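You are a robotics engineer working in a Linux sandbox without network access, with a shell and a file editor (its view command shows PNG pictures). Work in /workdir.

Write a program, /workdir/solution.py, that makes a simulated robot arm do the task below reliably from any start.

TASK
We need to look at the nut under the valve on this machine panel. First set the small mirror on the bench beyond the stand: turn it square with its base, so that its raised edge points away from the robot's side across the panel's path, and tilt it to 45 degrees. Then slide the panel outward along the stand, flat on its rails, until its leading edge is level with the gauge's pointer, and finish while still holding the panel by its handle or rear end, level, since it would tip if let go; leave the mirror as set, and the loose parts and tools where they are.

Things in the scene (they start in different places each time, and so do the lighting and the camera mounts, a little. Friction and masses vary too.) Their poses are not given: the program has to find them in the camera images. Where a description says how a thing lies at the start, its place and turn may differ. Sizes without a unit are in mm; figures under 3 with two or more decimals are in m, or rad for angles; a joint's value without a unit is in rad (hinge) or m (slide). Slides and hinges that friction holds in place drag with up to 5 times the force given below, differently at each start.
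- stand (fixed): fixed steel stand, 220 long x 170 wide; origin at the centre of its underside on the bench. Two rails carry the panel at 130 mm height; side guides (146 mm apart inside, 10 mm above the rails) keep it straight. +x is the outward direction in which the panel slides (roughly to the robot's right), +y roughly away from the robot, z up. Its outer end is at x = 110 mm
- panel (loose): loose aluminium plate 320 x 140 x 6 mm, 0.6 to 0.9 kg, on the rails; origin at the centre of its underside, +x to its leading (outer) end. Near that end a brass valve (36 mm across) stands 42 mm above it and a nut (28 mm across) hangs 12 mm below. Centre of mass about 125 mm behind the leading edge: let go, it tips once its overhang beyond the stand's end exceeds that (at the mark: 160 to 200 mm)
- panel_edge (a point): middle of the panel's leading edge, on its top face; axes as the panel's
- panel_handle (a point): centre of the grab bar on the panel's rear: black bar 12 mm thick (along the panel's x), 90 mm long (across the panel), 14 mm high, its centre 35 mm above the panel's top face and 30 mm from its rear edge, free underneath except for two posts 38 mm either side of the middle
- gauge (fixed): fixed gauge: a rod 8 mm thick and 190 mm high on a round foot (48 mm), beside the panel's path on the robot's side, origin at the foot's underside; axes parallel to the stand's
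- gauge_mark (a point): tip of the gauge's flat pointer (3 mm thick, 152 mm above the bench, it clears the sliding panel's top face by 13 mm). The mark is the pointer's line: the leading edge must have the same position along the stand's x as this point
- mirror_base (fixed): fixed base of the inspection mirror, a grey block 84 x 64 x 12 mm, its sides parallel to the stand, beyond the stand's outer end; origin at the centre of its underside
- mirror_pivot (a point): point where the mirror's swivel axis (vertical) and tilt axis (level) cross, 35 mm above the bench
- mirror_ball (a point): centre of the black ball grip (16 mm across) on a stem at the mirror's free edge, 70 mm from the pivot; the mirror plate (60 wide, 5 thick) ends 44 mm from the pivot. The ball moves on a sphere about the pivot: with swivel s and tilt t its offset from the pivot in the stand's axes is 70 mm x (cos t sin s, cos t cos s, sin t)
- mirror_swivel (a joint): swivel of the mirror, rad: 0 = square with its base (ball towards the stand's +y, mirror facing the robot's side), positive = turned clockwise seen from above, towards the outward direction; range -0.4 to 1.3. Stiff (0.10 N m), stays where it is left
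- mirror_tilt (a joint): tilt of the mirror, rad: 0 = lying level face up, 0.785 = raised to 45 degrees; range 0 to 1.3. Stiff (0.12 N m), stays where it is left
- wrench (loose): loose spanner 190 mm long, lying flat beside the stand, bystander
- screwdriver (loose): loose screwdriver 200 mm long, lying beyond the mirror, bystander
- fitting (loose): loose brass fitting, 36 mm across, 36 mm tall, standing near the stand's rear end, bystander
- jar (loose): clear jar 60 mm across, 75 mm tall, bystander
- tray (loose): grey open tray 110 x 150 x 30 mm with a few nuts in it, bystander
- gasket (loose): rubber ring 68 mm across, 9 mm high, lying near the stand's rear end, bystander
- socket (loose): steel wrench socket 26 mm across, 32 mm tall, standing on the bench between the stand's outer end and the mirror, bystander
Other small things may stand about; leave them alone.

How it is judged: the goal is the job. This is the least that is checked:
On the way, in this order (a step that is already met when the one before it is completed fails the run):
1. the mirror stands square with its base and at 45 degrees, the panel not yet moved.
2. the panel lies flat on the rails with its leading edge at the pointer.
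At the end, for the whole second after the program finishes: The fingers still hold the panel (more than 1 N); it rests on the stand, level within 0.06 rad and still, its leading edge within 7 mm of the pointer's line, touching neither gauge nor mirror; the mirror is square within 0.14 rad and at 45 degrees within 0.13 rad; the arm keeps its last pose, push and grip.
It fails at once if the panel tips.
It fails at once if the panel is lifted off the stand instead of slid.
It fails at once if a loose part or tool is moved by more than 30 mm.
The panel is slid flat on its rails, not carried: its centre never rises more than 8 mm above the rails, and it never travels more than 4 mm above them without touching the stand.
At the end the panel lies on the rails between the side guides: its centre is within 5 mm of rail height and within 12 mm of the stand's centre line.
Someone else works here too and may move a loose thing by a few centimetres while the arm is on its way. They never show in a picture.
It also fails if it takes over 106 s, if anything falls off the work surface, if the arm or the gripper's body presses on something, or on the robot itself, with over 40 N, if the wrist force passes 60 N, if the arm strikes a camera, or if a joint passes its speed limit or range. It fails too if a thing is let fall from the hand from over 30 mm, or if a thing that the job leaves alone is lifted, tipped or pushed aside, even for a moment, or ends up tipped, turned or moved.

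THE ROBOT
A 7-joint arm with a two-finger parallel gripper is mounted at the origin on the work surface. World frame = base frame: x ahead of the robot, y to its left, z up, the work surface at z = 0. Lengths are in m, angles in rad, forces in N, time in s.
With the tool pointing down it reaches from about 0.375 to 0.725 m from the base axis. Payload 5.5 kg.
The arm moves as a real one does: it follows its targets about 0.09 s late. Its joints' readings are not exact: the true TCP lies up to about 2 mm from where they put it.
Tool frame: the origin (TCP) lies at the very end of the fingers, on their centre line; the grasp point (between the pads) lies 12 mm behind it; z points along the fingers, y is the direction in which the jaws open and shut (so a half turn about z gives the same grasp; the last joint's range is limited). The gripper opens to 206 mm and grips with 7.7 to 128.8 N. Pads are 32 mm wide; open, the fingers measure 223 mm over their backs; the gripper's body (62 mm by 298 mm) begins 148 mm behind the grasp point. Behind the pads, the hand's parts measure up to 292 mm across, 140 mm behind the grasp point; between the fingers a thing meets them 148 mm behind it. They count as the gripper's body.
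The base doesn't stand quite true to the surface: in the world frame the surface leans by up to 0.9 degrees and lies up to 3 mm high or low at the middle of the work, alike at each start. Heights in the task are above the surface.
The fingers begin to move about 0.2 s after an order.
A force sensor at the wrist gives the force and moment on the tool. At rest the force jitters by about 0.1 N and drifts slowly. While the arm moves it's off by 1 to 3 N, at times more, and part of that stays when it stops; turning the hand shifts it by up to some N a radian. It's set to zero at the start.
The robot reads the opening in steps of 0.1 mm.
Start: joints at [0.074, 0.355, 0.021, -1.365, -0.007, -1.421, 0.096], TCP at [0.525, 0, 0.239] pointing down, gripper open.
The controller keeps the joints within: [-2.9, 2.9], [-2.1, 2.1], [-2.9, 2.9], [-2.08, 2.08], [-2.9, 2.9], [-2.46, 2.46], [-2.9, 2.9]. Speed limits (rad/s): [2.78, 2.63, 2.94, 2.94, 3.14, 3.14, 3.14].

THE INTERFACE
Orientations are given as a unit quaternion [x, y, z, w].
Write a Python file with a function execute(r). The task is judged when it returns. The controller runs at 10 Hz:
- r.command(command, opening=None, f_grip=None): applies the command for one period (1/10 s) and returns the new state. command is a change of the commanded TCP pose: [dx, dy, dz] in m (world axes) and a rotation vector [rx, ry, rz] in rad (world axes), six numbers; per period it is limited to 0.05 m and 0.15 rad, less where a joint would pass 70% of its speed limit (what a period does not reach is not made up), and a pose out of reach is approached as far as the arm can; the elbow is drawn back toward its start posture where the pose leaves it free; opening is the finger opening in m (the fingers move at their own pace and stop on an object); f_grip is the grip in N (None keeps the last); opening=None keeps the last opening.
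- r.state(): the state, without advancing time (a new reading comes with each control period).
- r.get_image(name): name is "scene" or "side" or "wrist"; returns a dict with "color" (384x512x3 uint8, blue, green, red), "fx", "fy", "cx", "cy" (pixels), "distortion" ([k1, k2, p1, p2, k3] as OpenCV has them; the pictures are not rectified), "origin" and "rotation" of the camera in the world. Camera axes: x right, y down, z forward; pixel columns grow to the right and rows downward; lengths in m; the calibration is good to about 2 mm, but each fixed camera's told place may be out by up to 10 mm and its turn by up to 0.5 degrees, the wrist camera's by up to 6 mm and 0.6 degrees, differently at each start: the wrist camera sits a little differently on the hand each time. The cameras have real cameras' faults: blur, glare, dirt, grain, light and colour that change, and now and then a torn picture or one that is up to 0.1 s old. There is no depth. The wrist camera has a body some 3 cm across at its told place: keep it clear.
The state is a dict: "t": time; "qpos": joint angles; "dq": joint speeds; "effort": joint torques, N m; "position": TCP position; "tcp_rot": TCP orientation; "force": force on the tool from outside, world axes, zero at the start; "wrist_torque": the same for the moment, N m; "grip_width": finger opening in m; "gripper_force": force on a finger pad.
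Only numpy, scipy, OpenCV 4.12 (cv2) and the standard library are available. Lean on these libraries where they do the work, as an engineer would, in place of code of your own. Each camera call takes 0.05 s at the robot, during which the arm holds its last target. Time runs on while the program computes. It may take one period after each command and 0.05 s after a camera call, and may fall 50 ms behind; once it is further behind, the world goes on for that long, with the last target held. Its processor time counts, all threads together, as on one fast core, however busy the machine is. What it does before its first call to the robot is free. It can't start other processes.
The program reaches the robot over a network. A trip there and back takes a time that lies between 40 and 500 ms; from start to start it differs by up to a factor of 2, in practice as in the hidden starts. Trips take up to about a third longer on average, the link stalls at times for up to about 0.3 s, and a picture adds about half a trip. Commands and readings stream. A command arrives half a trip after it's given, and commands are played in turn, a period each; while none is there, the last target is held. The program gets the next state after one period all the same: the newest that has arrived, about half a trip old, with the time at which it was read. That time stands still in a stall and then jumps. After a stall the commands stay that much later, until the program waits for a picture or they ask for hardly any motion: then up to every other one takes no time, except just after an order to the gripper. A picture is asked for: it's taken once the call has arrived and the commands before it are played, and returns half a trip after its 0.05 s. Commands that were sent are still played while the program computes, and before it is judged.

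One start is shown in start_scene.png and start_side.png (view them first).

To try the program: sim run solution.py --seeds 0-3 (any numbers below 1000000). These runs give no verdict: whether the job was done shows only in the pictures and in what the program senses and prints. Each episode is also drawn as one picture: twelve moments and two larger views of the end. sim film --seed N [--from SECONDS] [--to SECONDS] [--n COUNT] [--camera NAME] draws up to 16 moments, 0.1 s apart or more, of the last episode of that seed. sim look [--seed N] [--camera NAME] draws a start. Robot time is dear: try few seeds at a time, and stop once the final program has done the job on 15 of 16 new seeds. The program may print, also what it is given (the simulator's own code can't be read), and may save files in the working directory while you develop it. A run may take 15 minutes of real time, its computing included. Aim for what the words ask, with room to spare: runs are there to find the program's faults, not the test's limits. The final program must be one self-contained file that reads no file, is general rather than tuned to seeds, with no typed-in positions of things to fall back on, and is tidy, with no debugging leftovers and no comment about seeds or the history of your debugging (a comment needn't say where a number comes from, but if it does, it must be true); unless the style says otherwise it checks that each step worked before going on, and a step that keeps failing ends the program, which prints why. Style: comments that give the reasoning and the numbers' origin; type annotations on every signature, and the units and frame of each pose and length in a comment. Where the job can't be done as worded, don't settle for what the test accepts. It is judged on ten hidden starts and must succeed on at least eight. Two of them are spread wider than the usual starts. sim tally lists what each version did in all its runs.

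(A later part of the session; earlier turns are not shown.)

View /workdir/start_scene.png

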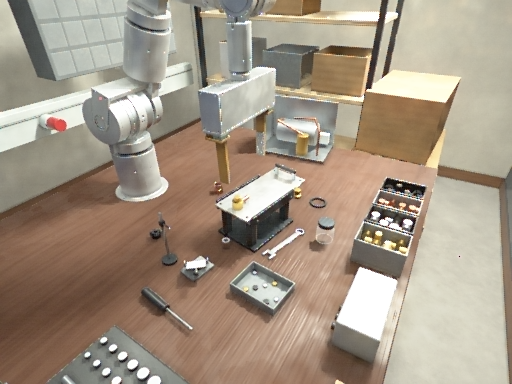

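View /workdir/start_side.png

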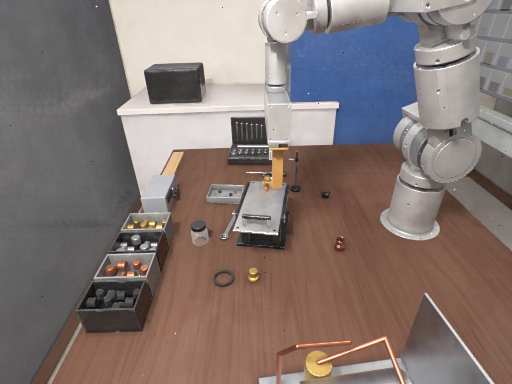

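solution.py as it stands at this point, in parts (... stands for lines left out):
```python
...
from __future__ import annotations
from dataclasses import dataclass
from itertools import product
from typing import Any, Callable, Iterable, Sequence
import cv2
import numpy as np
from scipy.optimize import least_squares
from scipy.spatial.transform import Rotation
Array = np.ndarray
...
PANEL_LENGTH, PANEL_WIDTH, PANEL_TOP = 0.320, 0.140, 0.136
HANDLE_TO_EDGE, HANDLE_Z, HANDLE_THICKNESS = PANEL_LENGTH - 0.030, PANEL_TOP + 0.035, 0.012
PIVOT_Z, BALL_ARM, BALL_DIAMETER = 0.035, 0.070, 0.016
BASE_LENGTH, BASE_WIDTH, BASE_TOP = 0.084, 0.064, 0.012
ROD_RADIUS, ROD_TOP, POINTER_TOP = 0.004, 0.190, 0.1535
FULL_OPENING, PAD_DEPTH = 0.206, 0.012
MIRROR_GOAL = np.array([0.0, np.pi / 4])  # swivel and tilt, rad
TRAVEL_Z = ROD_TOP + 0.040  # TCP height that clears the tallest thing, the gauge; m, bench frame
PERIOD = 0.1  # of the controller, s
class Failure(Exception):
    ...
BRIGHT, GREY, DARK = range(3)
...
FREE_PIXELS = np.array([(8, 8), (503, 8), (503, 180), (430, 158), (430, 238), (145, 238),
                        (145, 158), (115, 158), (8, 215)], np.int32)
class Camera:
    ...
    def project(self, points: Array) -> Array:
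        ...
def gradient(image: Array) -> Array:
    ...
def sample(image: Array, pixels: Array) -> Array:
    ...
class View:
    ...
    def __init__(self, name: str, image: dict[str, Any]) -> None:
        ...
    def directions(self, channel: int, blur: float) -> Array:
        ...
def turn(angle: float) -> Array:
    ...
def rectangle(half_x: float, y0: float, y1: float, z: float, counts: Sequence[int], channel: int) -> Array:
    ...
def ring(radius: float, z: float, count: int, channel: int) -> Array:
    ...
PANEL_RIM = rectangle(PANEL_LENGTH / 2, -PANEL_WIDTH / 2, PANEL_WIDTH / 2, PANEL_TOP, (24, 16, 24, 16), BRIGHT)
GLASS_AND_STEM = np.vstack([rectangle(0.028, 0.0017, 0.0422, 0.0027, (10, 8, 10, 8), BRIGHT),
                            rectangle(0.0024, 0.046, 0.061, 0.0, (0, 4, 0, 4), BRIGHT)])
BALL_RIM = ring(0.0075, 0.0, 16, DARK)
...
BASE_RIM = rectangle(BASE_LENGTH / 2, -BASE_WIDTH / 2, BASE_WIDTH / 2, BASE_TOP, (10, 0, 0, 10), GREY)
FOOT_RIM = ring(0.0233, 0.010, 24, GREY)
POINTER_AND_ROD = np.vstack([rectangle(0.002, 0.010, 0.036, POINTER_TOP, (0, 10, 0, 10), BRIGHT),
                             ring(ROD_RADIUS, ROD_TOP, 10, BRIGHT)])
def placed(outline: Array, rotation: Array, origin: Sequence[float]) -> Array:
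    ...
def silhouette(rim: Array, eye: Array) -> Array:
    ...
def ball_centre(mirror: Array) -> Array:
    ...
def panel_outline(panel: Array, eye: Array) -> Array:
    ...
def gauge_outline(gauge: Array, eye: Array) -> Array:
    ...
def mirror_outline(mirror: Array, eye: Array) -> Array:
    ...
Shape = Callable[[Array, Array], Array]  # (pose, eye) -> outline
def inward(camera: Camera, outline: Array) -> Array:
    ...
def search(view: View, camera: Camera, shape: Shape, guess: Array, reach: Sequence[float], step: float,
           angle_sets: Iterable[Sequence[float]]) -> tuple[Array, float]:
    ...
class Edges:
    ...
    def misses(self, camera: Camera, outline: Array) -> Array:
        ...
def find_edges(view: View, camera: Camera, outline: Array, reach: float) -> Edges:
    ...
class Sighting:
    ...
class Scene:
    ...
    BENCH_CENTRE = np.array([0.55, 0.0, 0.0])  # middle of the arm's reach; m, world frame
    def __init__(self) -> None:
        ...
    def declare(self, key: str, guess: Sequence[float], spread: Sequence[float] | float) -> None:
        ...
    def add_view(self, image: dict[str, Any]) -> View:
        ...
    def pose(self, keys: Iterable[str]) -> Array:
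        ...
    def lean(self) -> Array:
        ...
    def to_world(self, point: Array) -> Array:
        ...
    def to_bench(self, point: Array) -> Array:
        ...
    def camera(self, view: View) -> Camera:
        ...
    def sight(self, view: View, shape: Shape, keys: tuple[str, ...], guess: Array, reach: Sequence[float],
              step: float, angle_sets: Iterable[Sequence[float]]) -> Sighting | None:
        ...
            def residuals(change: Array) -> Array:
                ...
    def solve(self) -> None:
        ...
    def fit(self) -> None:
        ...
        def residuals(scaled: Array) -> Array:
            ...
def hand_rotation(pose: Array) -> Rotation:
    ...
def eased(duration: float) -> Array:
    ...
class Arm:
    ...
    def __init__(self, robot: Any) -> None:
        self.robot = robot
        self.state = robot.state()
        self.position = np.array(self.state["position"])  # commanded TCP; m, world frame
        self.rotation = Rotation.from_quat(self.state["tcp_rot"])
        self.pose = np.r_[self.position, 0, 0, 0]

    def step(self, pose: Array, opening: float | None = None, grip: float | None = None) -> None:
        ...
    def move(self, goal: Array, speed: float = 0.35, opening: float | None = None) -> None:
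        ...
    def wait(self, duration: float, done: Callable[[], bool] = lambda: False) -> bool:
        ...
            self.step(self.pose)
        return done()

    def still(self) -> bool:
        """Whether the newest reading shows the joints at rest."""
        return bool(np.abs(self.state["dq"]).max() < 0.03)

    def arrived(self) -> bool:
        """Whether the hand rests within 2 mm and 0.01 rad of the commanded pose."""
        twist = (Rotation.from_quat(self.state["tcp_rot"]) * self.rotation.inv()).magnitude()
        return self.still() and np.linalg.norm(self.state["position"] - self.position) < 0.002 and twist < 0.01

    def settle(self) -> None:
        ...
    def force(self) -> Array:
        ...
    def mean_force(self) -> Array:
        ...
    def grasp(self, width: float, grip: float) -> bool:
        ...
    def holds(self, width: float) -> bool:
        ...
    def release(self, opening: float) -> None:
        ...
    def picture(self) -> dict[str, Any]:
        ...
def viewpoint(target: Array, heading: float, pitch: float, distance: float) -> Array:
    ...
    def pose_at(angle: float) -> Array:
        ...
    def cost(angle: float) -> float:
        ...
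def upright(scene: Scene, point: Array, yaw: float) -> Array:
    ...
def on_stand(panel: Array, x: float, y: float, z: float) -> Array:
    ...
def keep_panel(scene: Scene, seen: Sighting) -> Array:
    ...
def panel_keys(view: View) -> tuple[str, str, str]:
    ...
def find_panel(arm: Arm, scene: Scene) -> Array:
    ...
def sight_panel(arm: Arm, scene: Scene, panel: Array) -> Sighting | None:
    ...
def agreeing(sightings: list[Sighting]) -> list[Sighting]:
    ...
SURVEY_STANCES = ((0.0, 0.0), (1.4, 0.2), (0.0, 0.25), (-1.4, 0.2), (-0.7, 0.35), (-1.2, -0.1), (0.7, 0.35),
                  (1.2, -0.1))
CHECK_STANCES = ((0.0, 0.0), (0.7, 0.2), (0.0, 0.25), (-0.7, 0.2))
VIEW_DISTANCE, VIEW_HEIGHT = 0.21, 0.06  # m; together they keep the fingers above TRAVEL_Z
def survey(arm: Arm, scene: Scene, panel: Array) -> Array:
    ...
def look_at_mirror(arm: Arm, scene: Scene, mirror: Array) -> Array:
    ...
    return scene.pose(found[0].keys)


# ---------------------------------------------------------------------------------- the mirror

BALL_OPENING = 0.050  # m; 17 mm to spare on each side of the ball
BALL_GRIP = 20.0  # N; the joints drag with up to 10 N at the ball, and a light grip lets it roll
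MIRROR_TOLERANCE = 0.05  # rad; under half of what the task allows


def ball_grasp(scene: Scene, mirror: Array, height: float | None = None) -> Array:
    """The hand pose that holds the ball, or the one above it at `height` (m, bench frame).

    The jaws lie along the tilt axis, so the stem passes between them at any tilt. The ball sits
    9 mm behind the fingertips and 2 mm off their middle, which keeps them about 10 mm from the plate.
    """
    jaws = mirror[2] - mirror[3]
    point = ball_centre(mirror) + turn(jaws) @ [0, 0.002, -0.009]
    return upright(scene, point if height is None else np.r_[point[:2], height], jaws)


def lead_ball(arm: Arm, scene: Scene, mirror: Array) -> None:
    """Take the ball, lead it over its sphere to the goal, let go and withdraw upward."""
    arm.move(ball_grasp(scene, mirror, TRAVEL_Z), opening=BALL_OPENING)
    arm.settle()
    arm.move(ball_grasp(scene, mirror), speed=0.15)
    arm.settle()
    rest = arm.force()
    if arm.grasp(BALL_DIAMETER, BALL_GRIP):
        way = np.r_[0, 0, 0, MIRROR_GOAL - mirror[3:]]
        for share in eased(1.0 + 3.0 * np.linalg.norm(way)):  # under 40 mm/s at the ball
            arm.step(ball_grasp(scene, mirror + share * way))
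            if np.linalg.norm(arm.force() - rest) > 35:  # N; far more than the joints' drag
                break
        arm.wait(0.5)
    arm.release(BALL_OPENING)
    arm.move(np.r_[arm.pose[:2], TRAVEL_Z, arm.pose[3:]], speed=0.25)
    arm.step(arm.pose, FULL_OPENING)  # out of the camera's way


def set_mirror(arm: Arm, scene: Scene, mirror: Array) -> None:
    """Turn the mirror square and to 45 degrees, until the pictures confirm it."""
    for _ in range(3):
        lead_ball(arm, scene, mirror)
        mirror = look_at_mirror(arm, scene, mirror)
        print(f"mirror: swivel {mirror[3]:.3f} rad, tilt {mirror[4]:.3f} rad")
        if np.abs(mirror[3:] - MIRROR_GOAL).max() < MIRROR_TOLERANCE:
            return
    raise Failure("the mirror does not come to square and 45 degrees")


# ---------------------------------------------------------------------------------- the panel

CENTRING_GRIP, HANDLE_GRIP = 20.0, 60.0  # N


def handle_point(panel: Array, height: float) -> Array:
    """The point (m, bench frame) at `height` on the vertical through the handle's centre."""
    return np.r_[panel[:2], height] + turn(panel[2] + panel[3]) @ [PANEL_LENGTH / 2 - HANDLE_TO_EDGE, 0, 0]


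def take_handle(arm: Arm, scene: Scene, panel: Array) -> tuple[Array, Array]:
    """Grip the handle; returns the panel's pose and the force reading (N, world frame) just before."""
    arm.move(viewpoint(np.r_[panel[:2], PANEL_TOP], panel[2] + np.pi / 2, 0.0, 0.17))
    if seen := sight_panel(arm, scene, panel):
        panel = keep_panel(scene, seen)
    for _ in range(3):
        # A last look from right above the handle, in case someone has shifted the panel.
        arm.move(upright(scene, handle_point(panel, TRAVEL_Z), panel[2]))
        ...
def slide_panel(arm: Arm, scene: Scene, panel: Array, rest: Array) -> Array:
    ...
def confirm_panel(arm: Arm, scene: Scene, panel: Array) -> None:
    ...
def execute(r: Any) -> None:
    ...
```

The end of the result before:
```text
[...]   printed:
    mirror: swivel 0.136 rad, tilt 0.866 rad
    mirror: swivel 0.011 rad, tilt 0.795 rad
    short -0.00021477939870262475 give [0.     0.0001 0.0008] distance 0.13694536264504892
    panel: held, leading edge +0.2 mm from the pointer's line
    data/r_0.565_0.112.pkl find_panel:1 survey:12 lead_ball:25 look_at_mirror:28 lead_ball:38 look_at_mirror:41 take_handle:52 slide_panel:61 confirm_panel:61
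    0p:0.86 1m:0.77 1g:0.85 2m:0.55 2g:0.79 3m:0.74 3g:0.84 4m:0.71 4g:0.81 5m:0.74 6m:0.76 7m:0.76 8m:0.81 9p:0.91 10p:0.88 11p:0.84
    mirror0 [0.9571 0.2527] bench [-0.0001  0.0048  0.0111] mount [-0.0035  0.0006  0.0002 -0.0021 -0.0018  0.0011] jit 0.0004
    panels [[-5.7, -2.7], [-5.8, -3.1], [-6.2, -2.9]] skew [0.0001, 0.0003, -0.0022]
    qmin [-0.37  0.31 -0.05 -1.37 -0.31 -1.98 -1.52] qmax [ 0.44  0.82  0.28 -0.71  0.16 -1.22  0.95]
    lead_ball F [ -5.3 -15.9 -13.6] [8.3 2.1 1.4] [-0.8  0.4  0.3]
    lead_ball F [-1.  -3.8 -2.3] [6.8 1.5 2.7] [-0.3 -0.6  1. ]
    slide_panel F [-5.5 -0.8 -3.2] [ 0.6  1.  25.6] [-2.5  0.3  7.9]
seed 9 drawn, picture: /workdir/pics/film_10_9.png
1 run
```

```bash
cd /workdir; cat > dev/pl.py <<'E'
import sys,pickle,numpy as np
sys.path.insert(0,'.')
from solution import *
np.set_printoptions(precision=1,suppress=True,linewidth=200)
L=pickle.load(open(sys.argv[1],'rb')); R=turn(L['values']['yaw'][0]); piv=np.r_[L['values']['pivot'],0]
cmd=np.cumsum([s[0][:3] for s in L['st']],0)+L['st'][0][3]['position']
for e in L['ev']:
    if e[0]==sys.argv[2]:
        for i in range(e[1],e[2],int(sys.argv[3])):
            s=L['st'][i][3]; print(f"{s['t']:.1f}",(cmd[i]-piv)@R*1000,(s['position']-piv)@R*1000,s['force']@R,round(s['grip_width']*1000,1),round(s['gripper_force'],1))
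        break
E
python3 dev/pl.py data/r_0.565_0.112.pkl lead_ball 2;python3 dev/pl.py data/r_0.565_0.112.pkl slide_panel 3; sim film --seed 9 --from 17 --to 24 --n 12 --camera wrist
```

View /workdir/pics/film_10_9.png

```text
13.2 [  6.  -45.6 271.5] [  1.9 -51.8 274.7] [ 0.8 -0.6 -0.4] 205.6 0.0
13.4 [ 30.3  -4.8 251.4] [  2.  -51.6 274.7] [ 0.7 -0.8 -0.4] 205.6 0.0
13.6 [ 54.5  36.  231.2] [  9.4 -48.5 274.2] [-1.  -2.7  0.9] 205.6 0.0
13.8 [ 58.2  42.4 228.1] [ 31.2 -17.5 261.7] [ 0.2 -0.8  0.4] 175.8 0.0
14.0 [ 58.2  42.4 228.1] [ 55.3  29.5 236.5] [ 0.4  0.2 -0.5] 114.3 0.0
14.2 [ 58.2  42.4 228.1] [ 60.5  42.1 229.9] [-0.2 -0.5 -1.8] 65.3 0.0
14.4 [ 58.2  42.4 228.1] [ 59.6  42.9 229.4] [0.7 0.1 0. ] 50.3 0.0
14.6 [ 58.2  42.4 228.1] [ 56.7  43.3 227.6] [ 0.4 -0.2 -0.4] 50.0 0.0
14.8 [ 58.2  42.4 228.1] [ 56.6  43.6 228.1] [ 0.3 -0.2  0.3] 50.0 0.0
15.0 [ 58.2  42.3 223.6] [ 58.1  42.9 228.6] [ 0.3 -0.2 -0.1] 50.0 0.0
15.2 [ 58.1  42.2 210.3] [ 58.3  42.7 228.5] [ 0.3 -0.2 -0.2] 50.0 0.0
15.4 [ 58.   42.  189.7] [ 58.5  43.4 226.8] [ 0.1 -0.1  0.1] 50.0 0.0
15.6 [ 57.9  41.7 163.7] [ 57.9  43.6 217.6] [ 0.3 -0.4  0.9] 50.0 0.0
15.8 [ 57.7  41.4 134.9] [ 57.6  43.2 203.9] [-0.  -0.7  0.4] 50.0 0.0
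16.0 [ 57.6  41.1 106.1] [ 59.5  41.7 176.6] [ 0.6 -0.7 -0.1] 50.0 0.0
16.2 [57.4 40.9 80.2] [ 61.1  41.5 151.1] [ 0.3 -0.3  0.1] 50.0 0.0
16.4 [57.3 40.6 59.5] [ 62.1  40.5 126.6] [-0.6 -0.3 -0.2] 50.0 0.0
16.6 [57.2 40.5 46.3] [62.3 39.9 94. ] [ 0.5 -0.6 -0. ] 50.0 0.0
16.8 [57.2 40.5 41.8] [59.7 40.4 69.5] [ 0.3 -0.  -0.6] 50.0 0.0
17.0 [57.2 40.5 41.8] [57.7 40.7 54.2] [ 0.8 -0.6 -1.2] 50.0 0.0
17.2 [57.2 40.5 41.8] [57.  40.9 43. ] [ 0.2 -0.2 -0.9] 50.0 0.0
17.4 [57.2 40.5 41.8] [57.  41.1 42.3] [ 0.5 -0.3 -0.1] 50.0 0.0
17.6 [57.2 40.5 41.8] [57.  41.  42.2] [ 0.5 -0.2  0. ] 50.0 0.0
17.8 [57.2 40.5 41.8] [56.7 40.4 41.8] [ 0.2 -0.6  0.2] 50.0 0.0
17.9 [57.2 40.5 41.8] [56.5 40.7 41.7] [ 0.5 -0.4  0.3] 49.7 0.0
18.2 [57.2 40.5 41.8] [56.1 40.9 41.4] [-0.4 -0.6  1.4] 14.9 20.0
18.4 [57.2 40.5 41.8] [56.2 40.9 41.3] [-2.4 -1.1  0.7] 14.9 20.0
18.5 [57.1 40.5 41.8] [56.3 40.7 41.2] [-2.9  0.8  1.1] 14.9 20.0
18.9 [56.6 41.1 42.2] [56.5 40.7 40.9] [-4.9  1.   0.5] 14.9 20.0
19.0 [55.7 42.1 42.9] [56.5 40.7 40.9] [-4.9  1.1  0.8] 14.9 20.0
19.2 [54.1 43.5 44. ] [56.4 41.  40.8] [-4.5 -2.4 -0.8] 14.9 20.0
19.4 [52.1 45.3 45.5] [56.2 41.3 40.9] [-5.  -7.9 -3.8] 14.9 20.0
19.6 [49.6 47.3 47.2] [55.3 42.5 41.1] [-3.8 -8.3 -4.3] 14.9 20.0
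19.8 [46.5 49.4 49.1] [54.1 43.5 41.9] [-1.  -4.8 -3.5] 14.9 20.0
20.0 [42.9 51.4 51.3] [52.  44.8 43.9] [ 1.9 -2.6 -2.9] 14.9 20.0
20.2 [39.  53.2 53.6] [48.1 47.5 47.5] [-0.5 -6.5 -4.9] 14.9 20.0
20.4 [34.7 54.8 55.9] [44.5 49.7 49.6] [ 0.5 -5.7 -4.8] 14.9 20.0
20.6 [30.3 56.  58.3] [41.6 51.2 51.6] [ 0.  -6.5 -6.5] 14.9 20.0
20.8 [25.8 56.7 60.7] [38.4 52.6 53.8] [ -1.5 -10.3  -8.3] 14.9 20.0
21.0 [21.3 57.  62.9] [34.1 54.  57.1] [ -3.5 -15.9 -12.4] 14.9 20.0
21.2 [17.2 56.9 65.1] [31.1 54.6 59.1] [ -2.1 -14.5 -12.6] 14.9 20.0
21.4 [13.3 56.4 67. ] [27.8 54.9 61.5] [ -1.7 -14.5 -12.5] 14.9 20.0
21.6 [ 9.9 55.7 68.8] [24.4 54.8 64.1] [ -0.9 -14.4 -13.4] 14.9 20.0
21.8 [ 6.9 54.9 70.3] [21.3 54.6 65.9] [  0.4 -12.9 -12.3] 14.9 20.0
22.0 [ 4.5 54.  71.6] [17.6 54.  68.2] [  2.3 -11.6 -12.4] 14.9 20.0
22.2 [ 2.7 53.3 72.5] [14.5 53.1 70.2] [  3.2 -10.2 -12.3] 14.9 20.0
22.4 [ 1.4 52.6 73.3] [12.5 52.2 71.7] [  3.7  -8.6 -11. ] 14.9 20.0
22.6 [ 0.6 52.2 73.7] [ 9.9 51.3 73.2] [  5.   -8.2 -11.6] 14.9 20.0
22.8 [ 0.3 52.1 73.8] [ 7.9 51.  74. ] [  6.5  -9.5 -12.2] 14.9 20.0
23.0 [ 0.3 52.1 73.8] [ 6.6 50.6 74.5] [  6.7  -8.8 -12.5] 14.9 20.0
23.2 [ 0.3 52.1 73.8] [ 6.  50.  74.9] [ 7.5 -3.8 -7.3] 14.9 20.0
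23.4 [ 0.3 52.1 73.8] [ 5.7 49.8 74.9] [ 8.3 -0.8 -4.2] 14.9 20.0
23.6 [ 0.3 52.1 73.8] [ 5.6 49.5 75.4] [ 8.  -3.8 -7.6] 14.9 20.0
23.7 [ 0.3 52.1 73.8] [ 5.6 49.3 75.6] [ 7.7 -5.5 -9.7] 14.9 20.0
24.1 [ 0.3 52.1 73.8] [ 4.1 50.5 76.7] [-0.  -0.1 -0.3] 30.7 0.0
24.2 [ 0.3 52.1 77.6] [ 2.2 52.9 77.8] [0.  0.1 0. ] 49.0 0.0
24.4 [  0.3  52.1 106. ] [ 0.5 52.4 75. ] [-0.1  0.1 -0.3] 50.0 0.0
24.6 [  0.3  52.1 151.9] [ 0.3 52.6 74.5] [-0.1 -0.7 -0.8] 50.0 0.0
24.8 [  0.3  52.1 197.8] [ 0.3 50.9 83.2] [-0.6 -0.3 -3.6] 50.0 0.0
25.0 [  0.3  52.1 226.2] [  2.4  50.6 120.5] [ 0.4 -0.6 -0.5] 50.0 0.0
25.2 [  0.3  52.1 230. ] [ -1.1  53.  155.4] [-0.8  0.4  0.3] 50.0 0.0
51.9 [-419.9   -1.   160.1] [-420.1   -0.3  160.5] [ 0.5 -0.6 -0.1] 11.7 60.0
52.2 [-418.6   -1.1  160.1] [-420.1   -0.3  160.5] [ 0.6 -0.5 -0.2] 11.7 60.0
52.4 [-415.8   -1.1  160. ] [-420.1   -0.4  160.5] [-0.7  0.1 -0.6] 11.7 60.0
52.8 [-411.4   -1.1  160. ] [-419.3   -0.4  160.6] [-0.6 -0.7 -3.1] 11.7 60.0
53.1 [-405.7   -1.1  159.9] [-416.6   -0.3  160.4] [-4.2 -0.5 19.2] 11.7 60.0
53.3 [-398.7   -1.1  160. ] [-413.2   -0.2  160.2] [-5.3  0.6 25.6] 11.7 60.0
53.7 [-390.7   -1.   160.2] [-405.8   -0.9  160.3] [-5.2  0.2 24.9] 11.7 60.0
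54.0 [-381.7   -1.   160.4] [-398.4   -1.1  160.2] [-5.   0.4 21.9] 11.7 60.0
54.3 [-372.    -1.   160.6] [-389.9   -1.3  160.2] [-4.2  0.  18.9] 11.7 60.0
54.6 [-361.9   -1.   160.7] [-380.3   -1.5  160.1] [-4.   0.1 15.9] 11.7 60.0
54.9 [-351.5   -1.   160.7] [-370.9   -1.7  160. ] [-3.2 -0.1 13.6] 11.7 60.0
55.2 [-341.2   -1.   160.7] [-359.4   -1.9  159.9] [-3.   0.1 11.1] 11.7 60.0
55.5 [-331.1   -1.   160.7] [-351.    -2.   159.8] [-2.6 -0.  10.2] 11.7 60.0
55.8 [-321.4   -1.   160.7] [-339.4   -2.1  159.7] [-2.4 -0.   8.5] 11.7 60.0
56.1 [-312.4   -1.   160.6] [-329.3   -2.1  159.6] [-1.9 -0.1  7.6] 11.7 60.0
56.4 [-304.4   -1.   160.6] [-319.1   -2.1  159.5] [-1.7 -0.1  7.1] 11.7 60.0
56.7 [-297.4   -1.   160.5] [-310.5   -2.2  159.5] [-1.7 -0.1  6.5] 11.7 60.0
57.0 [-291.7   -1.   160.5] [-303.4   -2.1  159.4] [-1.7  0.   7. ] 11.7 60.0
57.3 [-287.3   -1.   160.4] [-296.5   -2.1  159.3] [-2.  -0.1  7. ] 11.7 60.0
57.6 [-284.5   -1.   160.4] [-291.7   -2.1  159.3] [-2.1 -0.2  6.7] 11.7 60.0
57.8 [-283.2   -1.   160.3] [-288.6   -2.1  159.3] [-2.  -0.2  7.2] 11.7 60.0
58.2 [-283.1   -1.   160.3] [-285.8   -2.1  159.2] [-1.9  0.2  7.4] 11.7 60.0
58.5 [-283.1   -1.   160.3] [-284.    -2.1  159.2] [-2.3  0.2  7.5] 11.7 60.0
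58.7 [-283.1   -1.   160.2] [-283.9   -2.1  159.2] [-2.4  0.4  7.5] 11.7 60.0
59.0 [-283.1   -1.   160.2] [-283.7   -2.1  159.2] [-2.3  0.4  7.4] 11.7 60.0
59.4 [-283.1   -1.   160.2] [-283.4   -2.2  159.2] [-2.3  0.4  7.3] 11.7 60.0
59.6 [-283.1   -1.   160.1] [-283.3   -2.2  159.2] [-2.3  0.4  7.7] 11.7 60.0
60.0 [-283.1   -1.   160.1] [-283.1   -2.2  159.2] [-2.5  0.4  7.5] 11.7 60.0
60.3 [-283.1   -1.   160.1] [-283.    -2.2  159.2] [-2.5  0.5  8. ] 11.7 60.0
picture: /workdir/pics/part_0_9.png
```

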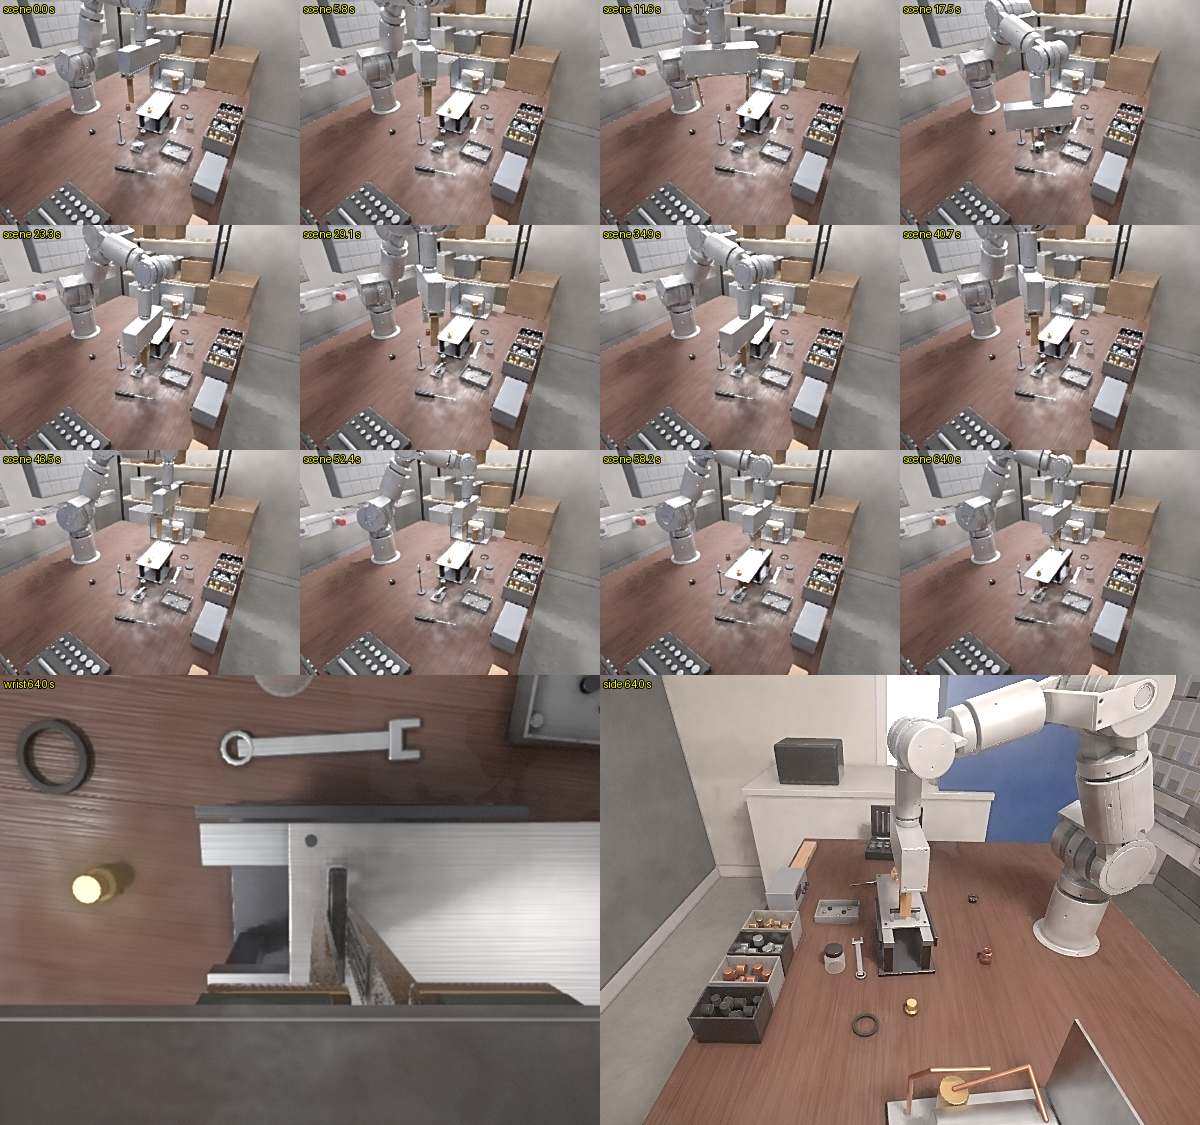

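```bash
cd /workdir; python3 - <<'E'
s=open('solution.py').read()
a=s.index('def ball_grasp'); b=s.index('def set_mirror')
s=s[:a]+'''def ball_grasp(scene: Scene, mirror: Array, height: float | None = None) -> Array:
    """The hand pose that holds the ball, or the one above it at `height` (m, bench frame).

    The jaws lie along the tilt axis, so the stem passes between them at any tilt.
    """
    jaws = mirror[2] - mirror[3]
    point = ball_centre(mirror) + turn(jaws) @ TCP_FROM_BALL
    return upright(scene, point if height is None else np.r_[point[:2], height], jaws)


def held_angles(arm: Arm, scene: Scene, mirror: Array) -> Array:
    """The swivel and tilt (rad) that follow from the TCP's reading while the ball is held."""
    ball = scene.to_bench(arm.state["position"]) - turn(arm.pose[3] - np.pi / 2) @ TCP_FROM_BALL
    x, y, z = (ball - [*mirror[:2], PIVOT_Z]) @ turn(mirror[2])
    return np.array([np.arctan2(x, y), np.arctan2(z, np.hypot(x, y))])


def sweep_ball(arm: Arm, scene: Scene, mirror: Array, start: Array, end: Array, rest: Array) -> None:
    """Command the held ball from one swivel and tilt (rad) to another, at under 40 mm/s.

    `rest` is the force reading (N, world frame) before the grasp.
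    """
    for share in eased(0.3 + 3.0 * np.linalg.norm(end - start)):
        arm.step(ball_grasp(scene, np.r_[mirror[:3], start + share * (end - start)]))
        if np.linalg.norm(arm.force() - rest) > 40:  # N; four times the joints' greatest drag
            arm.release(BALL_OPENING)
            raise Failure("the mirror is jammed")


def lead_ball(arm: Arm, scene: Scene, mirror: Array) -> None:
    """Take the ball, lead it over its sphere to the goal, let go and withdraw upward."""
    arm.move(ball_grasp(scene, mirror, TRAVEL_Z), opening=BALL_OPENING)
    arm.settle()
    arm.move(ball_grasp(scene, mirror), speed=0.15)
    arm.settle()
    rest = arm.force()
    if arm.grasp(BALL_DIAMETER, BALL_GRIP):
        # The drag bends the arm by some 5 mm (0.1 rad of swivel), which its readings show. So the
        # aim is put past the goal by what is missing, and taken back to unload the ball at the end.
        aim, next_aim = mirror[3:], MIRROR_GOAL
        for _ in range(4):
            sweep_ball(arm, scene, mirror, aim, next_aim, rest)
            arm.catch_up()
            missing = MIRROR_GOAL - held_angles(arm, scene, mirror)
            aim, next_aim = next_aim, next_aim + np.clip(missing, -0.15, 0.15)
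            if np.abs(missing).max() < 0.02:
                break
        sweep_ball(arm, scene, mirror, aim, MIRROR_GOAL - missing, rest)
    arm.release(BALL_OPENING)
    arm.move(np.r_[arm.pose[:2], TRAVEL_Z, arm.pose[3:]], speed=0.25)
    arm.step(arm.pose, FULL_OPENING)  # out of the camera's way


'''+s[b:]
s=s.replace('''MIRROR_TOLERANCE = 0.05  # rad; under half of what the task allows
''','''MIRROR_TOLERANCE = 0.06  # rad; under half of what the task allows
# m, in the stand's axes turned with the swivel. Holding the ball near the fingers' tips and a little
# toward their inner edge keeps them about 10 mm from the mirror's plate.
TCP_FROM_BALL = np.array([0.0, 0.002, -0.009])
''')
s=s.replace('''    def arrived(self)''','''    def catch_up(self) -> None:
        """Hold the pose until the readings show where the commands so far have led."""
        self.wait(self.trip + 0.4)  # the arm lags, and creeps on a little under load
        self.wait(1.0, self.still)

    def arrived(self)''')
s=s.replace('''        self.pose = np.r_[self.position, 0, 0, 0]
''','''        self.pose = np.r_[self.position, 0, 0, 0]
        self.trip = 0.65
''')
s=s.replace("20.0, 60.0  # N","20.0, 40.0  # N")
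open('solution.py','w').write(s)
s=open('dev/pl.py').read()
s=s.replace("s['force']@R,","s['force']@R,(s['wrist_torque']@R*10),(Rotation.from_quat(s['tcp_rot'])*Rotation.from_quat(L['st'][e[1]][3]['tcp_rot']).inv()).as_rotvec()@R*1000,")
open('dev/pl.py','w').write(s)
E
python3 dev/mk.py; sim run dev/run.py --seeds 0,6,13
```

```text
seed 0: ran (58.64 s, 2.04 s of it while the program computed)
  peaks (forces smoothed over 0.04 s; joint_speed as a share of its limit): {'wrist_N': 27.07, 'joint_speed': 0.42}
  printed:
    mirror: swivel 0.005 rad, tilt 0.822 rad
    short -0.0005588318250540625 give [0.     0.0002 0.0004] distance 0.1554338818312262
    stopped: the pictures do not confirm the panel at the mark
    data/r_0.486_0.006.pkl find_panel:1 survey:15 lead_ball:29 look_at_mirror:32 take_handle:43 slide_panel:53
    0p:0.81 1m:0.74 1g:0.84 2m:0.44 2g:0.63 3m:0.71 3g:0.81 4m:-- 4g:0.61 5m:0.69 5g:0.80 6m:0.78 7m:0.50 8p:0.91 9p:0.88 10p:0.65 11p:0.65 12p:0.66
    mirror0 [0.6676 0.2958] bench [0.     0.0061 0.0114] mount [-0.003  -0.0008  0.0005  0.0078  0.0048  0.004 ] jit 0.0004
    panels [[-1.5, 2.8], [-0.6, 1.3], [-0.8, 2.0]] skew [-0.0004, 0.0005, -0.001]
    qmin [-0.72  0.15 -0.22 -1.6  -0.21 -1.98 -1.54] qmax [ 0.32  0.61  0.16 -0.83  0.22 -1.03  0.82]
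    lead_ball F [ -1.   -9.2 -13.5] [6.8 7.  5.7] [-0.3 -0.4  0.1]
    slide_panel F [-6.6 -0.5 -2.9] [ 0.5  1.3 26.4] [0.5 1.2 8.3]
seed 6: ran (60.96 s, 1.83 s of it while the program computed)
  peaks (forces smoothed over 0.04 s; joint_speed as a share of its limit): {'wrist_N': 30.82, 'joint_speed': 0.41}
  printed:
    mirror: swivel 0.042 rad, tilt 0.805 rad
    short 0.0003575573948043642 give [ 0.     -0.0001 -0.0008] distance 0.15731884795068118
    panel: held, leading edge +0.6 mm from the pointer's line
    data/r_0.580_0.078.pkl find_panel:1 survey:14 lead_ball:32 look_at_mirror:35 take_handle:47 slide_panel:56 confirm_panel:57
    0p:0.87 1m:0.60 1g:0.61 2m:0.60 2g:0.64 3m:0.61 3g:0.64 4m:0.51 4g:0.62 5m:0.54 6m:0.51 7p:0.86 8p:0.87 9p:0.85
    mirror0 [0.9061 0.2833] bench [0.0004 0.0034 0.0043] mount [-0.0031 -0.0003  0.0017  0.0036  0.0022  0.0021] jit 0.0003
    panels [[-1.9, 1.3], [-2.0, 1.2], [-1.6, 2.2]] skew [-0.0011, -0.0001, 0.0008]
    qmin [-0.45  0.3  -0.06 -1.37 -0.28 -1.98 -1.44] qmax [ 0.35  0.78  0.25 -0.82  0.18 -1.18  1.01]
    lead_ball F [ -5.9 -19.8 -28.4] [5.4 3.1 4. ] [-0.3 -0.4 -0.6]
    slide_panel F [-5.7 -1.4 -3.1] [ 1.3  1.  25. ] [-0.6 -1.3  1.6]
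seed 13: ran (58.54 s, 1.8 s of it while the program computed)
  peaks (forces smoothed over 0.04 s; joint_speed as a share of its limit): {'wrist_N': 24.59, 'joint_speed': 0.41}
  printed:
    mirror: swivel 0.038 rad, tilt 0.824 rad
    short -3.414091689030174e-05 give [ 0.     -0.0001 -0.0006] distance 0.18531337780671914
    panel: held, leading edge -0.3 mm from the pointer's line
    data/r_0.559_0.260.pkl find_panel:1 survey:13 lead_ball:28 look_at_mirror:31 take_handle:43 slide_panel:54 confirm_panel:55
    0p:0.90 1m:0.85 1g:0.85 2m:0.86 2g:0.88 3m:0.83 3g:0.84 4m:0.74 4g:0.82 5m:0.77 6m:0.78 7p:0.88 8p:0.86 9p:0.83
    mirror0 [0.518  0.2424] bench [-0.0001  0.0056  0.0106] mount [-0.0038 -0.0002  0.0001 -0.0032 -0.0046  0.0006] jit 0.0004
    panels [[-6.8, -3.2], [-7.6, -3.0], [-7.6, -3.1]] skew [-0.0011, 0.0002, -0.0002]
    qmin [-0.11  0.2  -0.19 -1.49 -0.22 -1.98 -1.12] qmax [ 0.58  0.76  0.26 -0.7   0.24 -1.04  1.25]
    lead_ball F [ -2.6  -9.9 -16.4] [10.5  4.7  2.6] [-0.3  0.1 -2.2]
    slide_panel F [-6.6 -2.5 -3. ] [ 1.1  2.6 24. ] [-2.9  0.2  3.9]
seed 0 drawn, picture: /workdir/pics/film_13_0.png
seed 6 drawn, picture: /workdir/pics/film_13_6.png
seed 13 drawn, picture: /workdir/pics/film_13_13.png
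3 run
```

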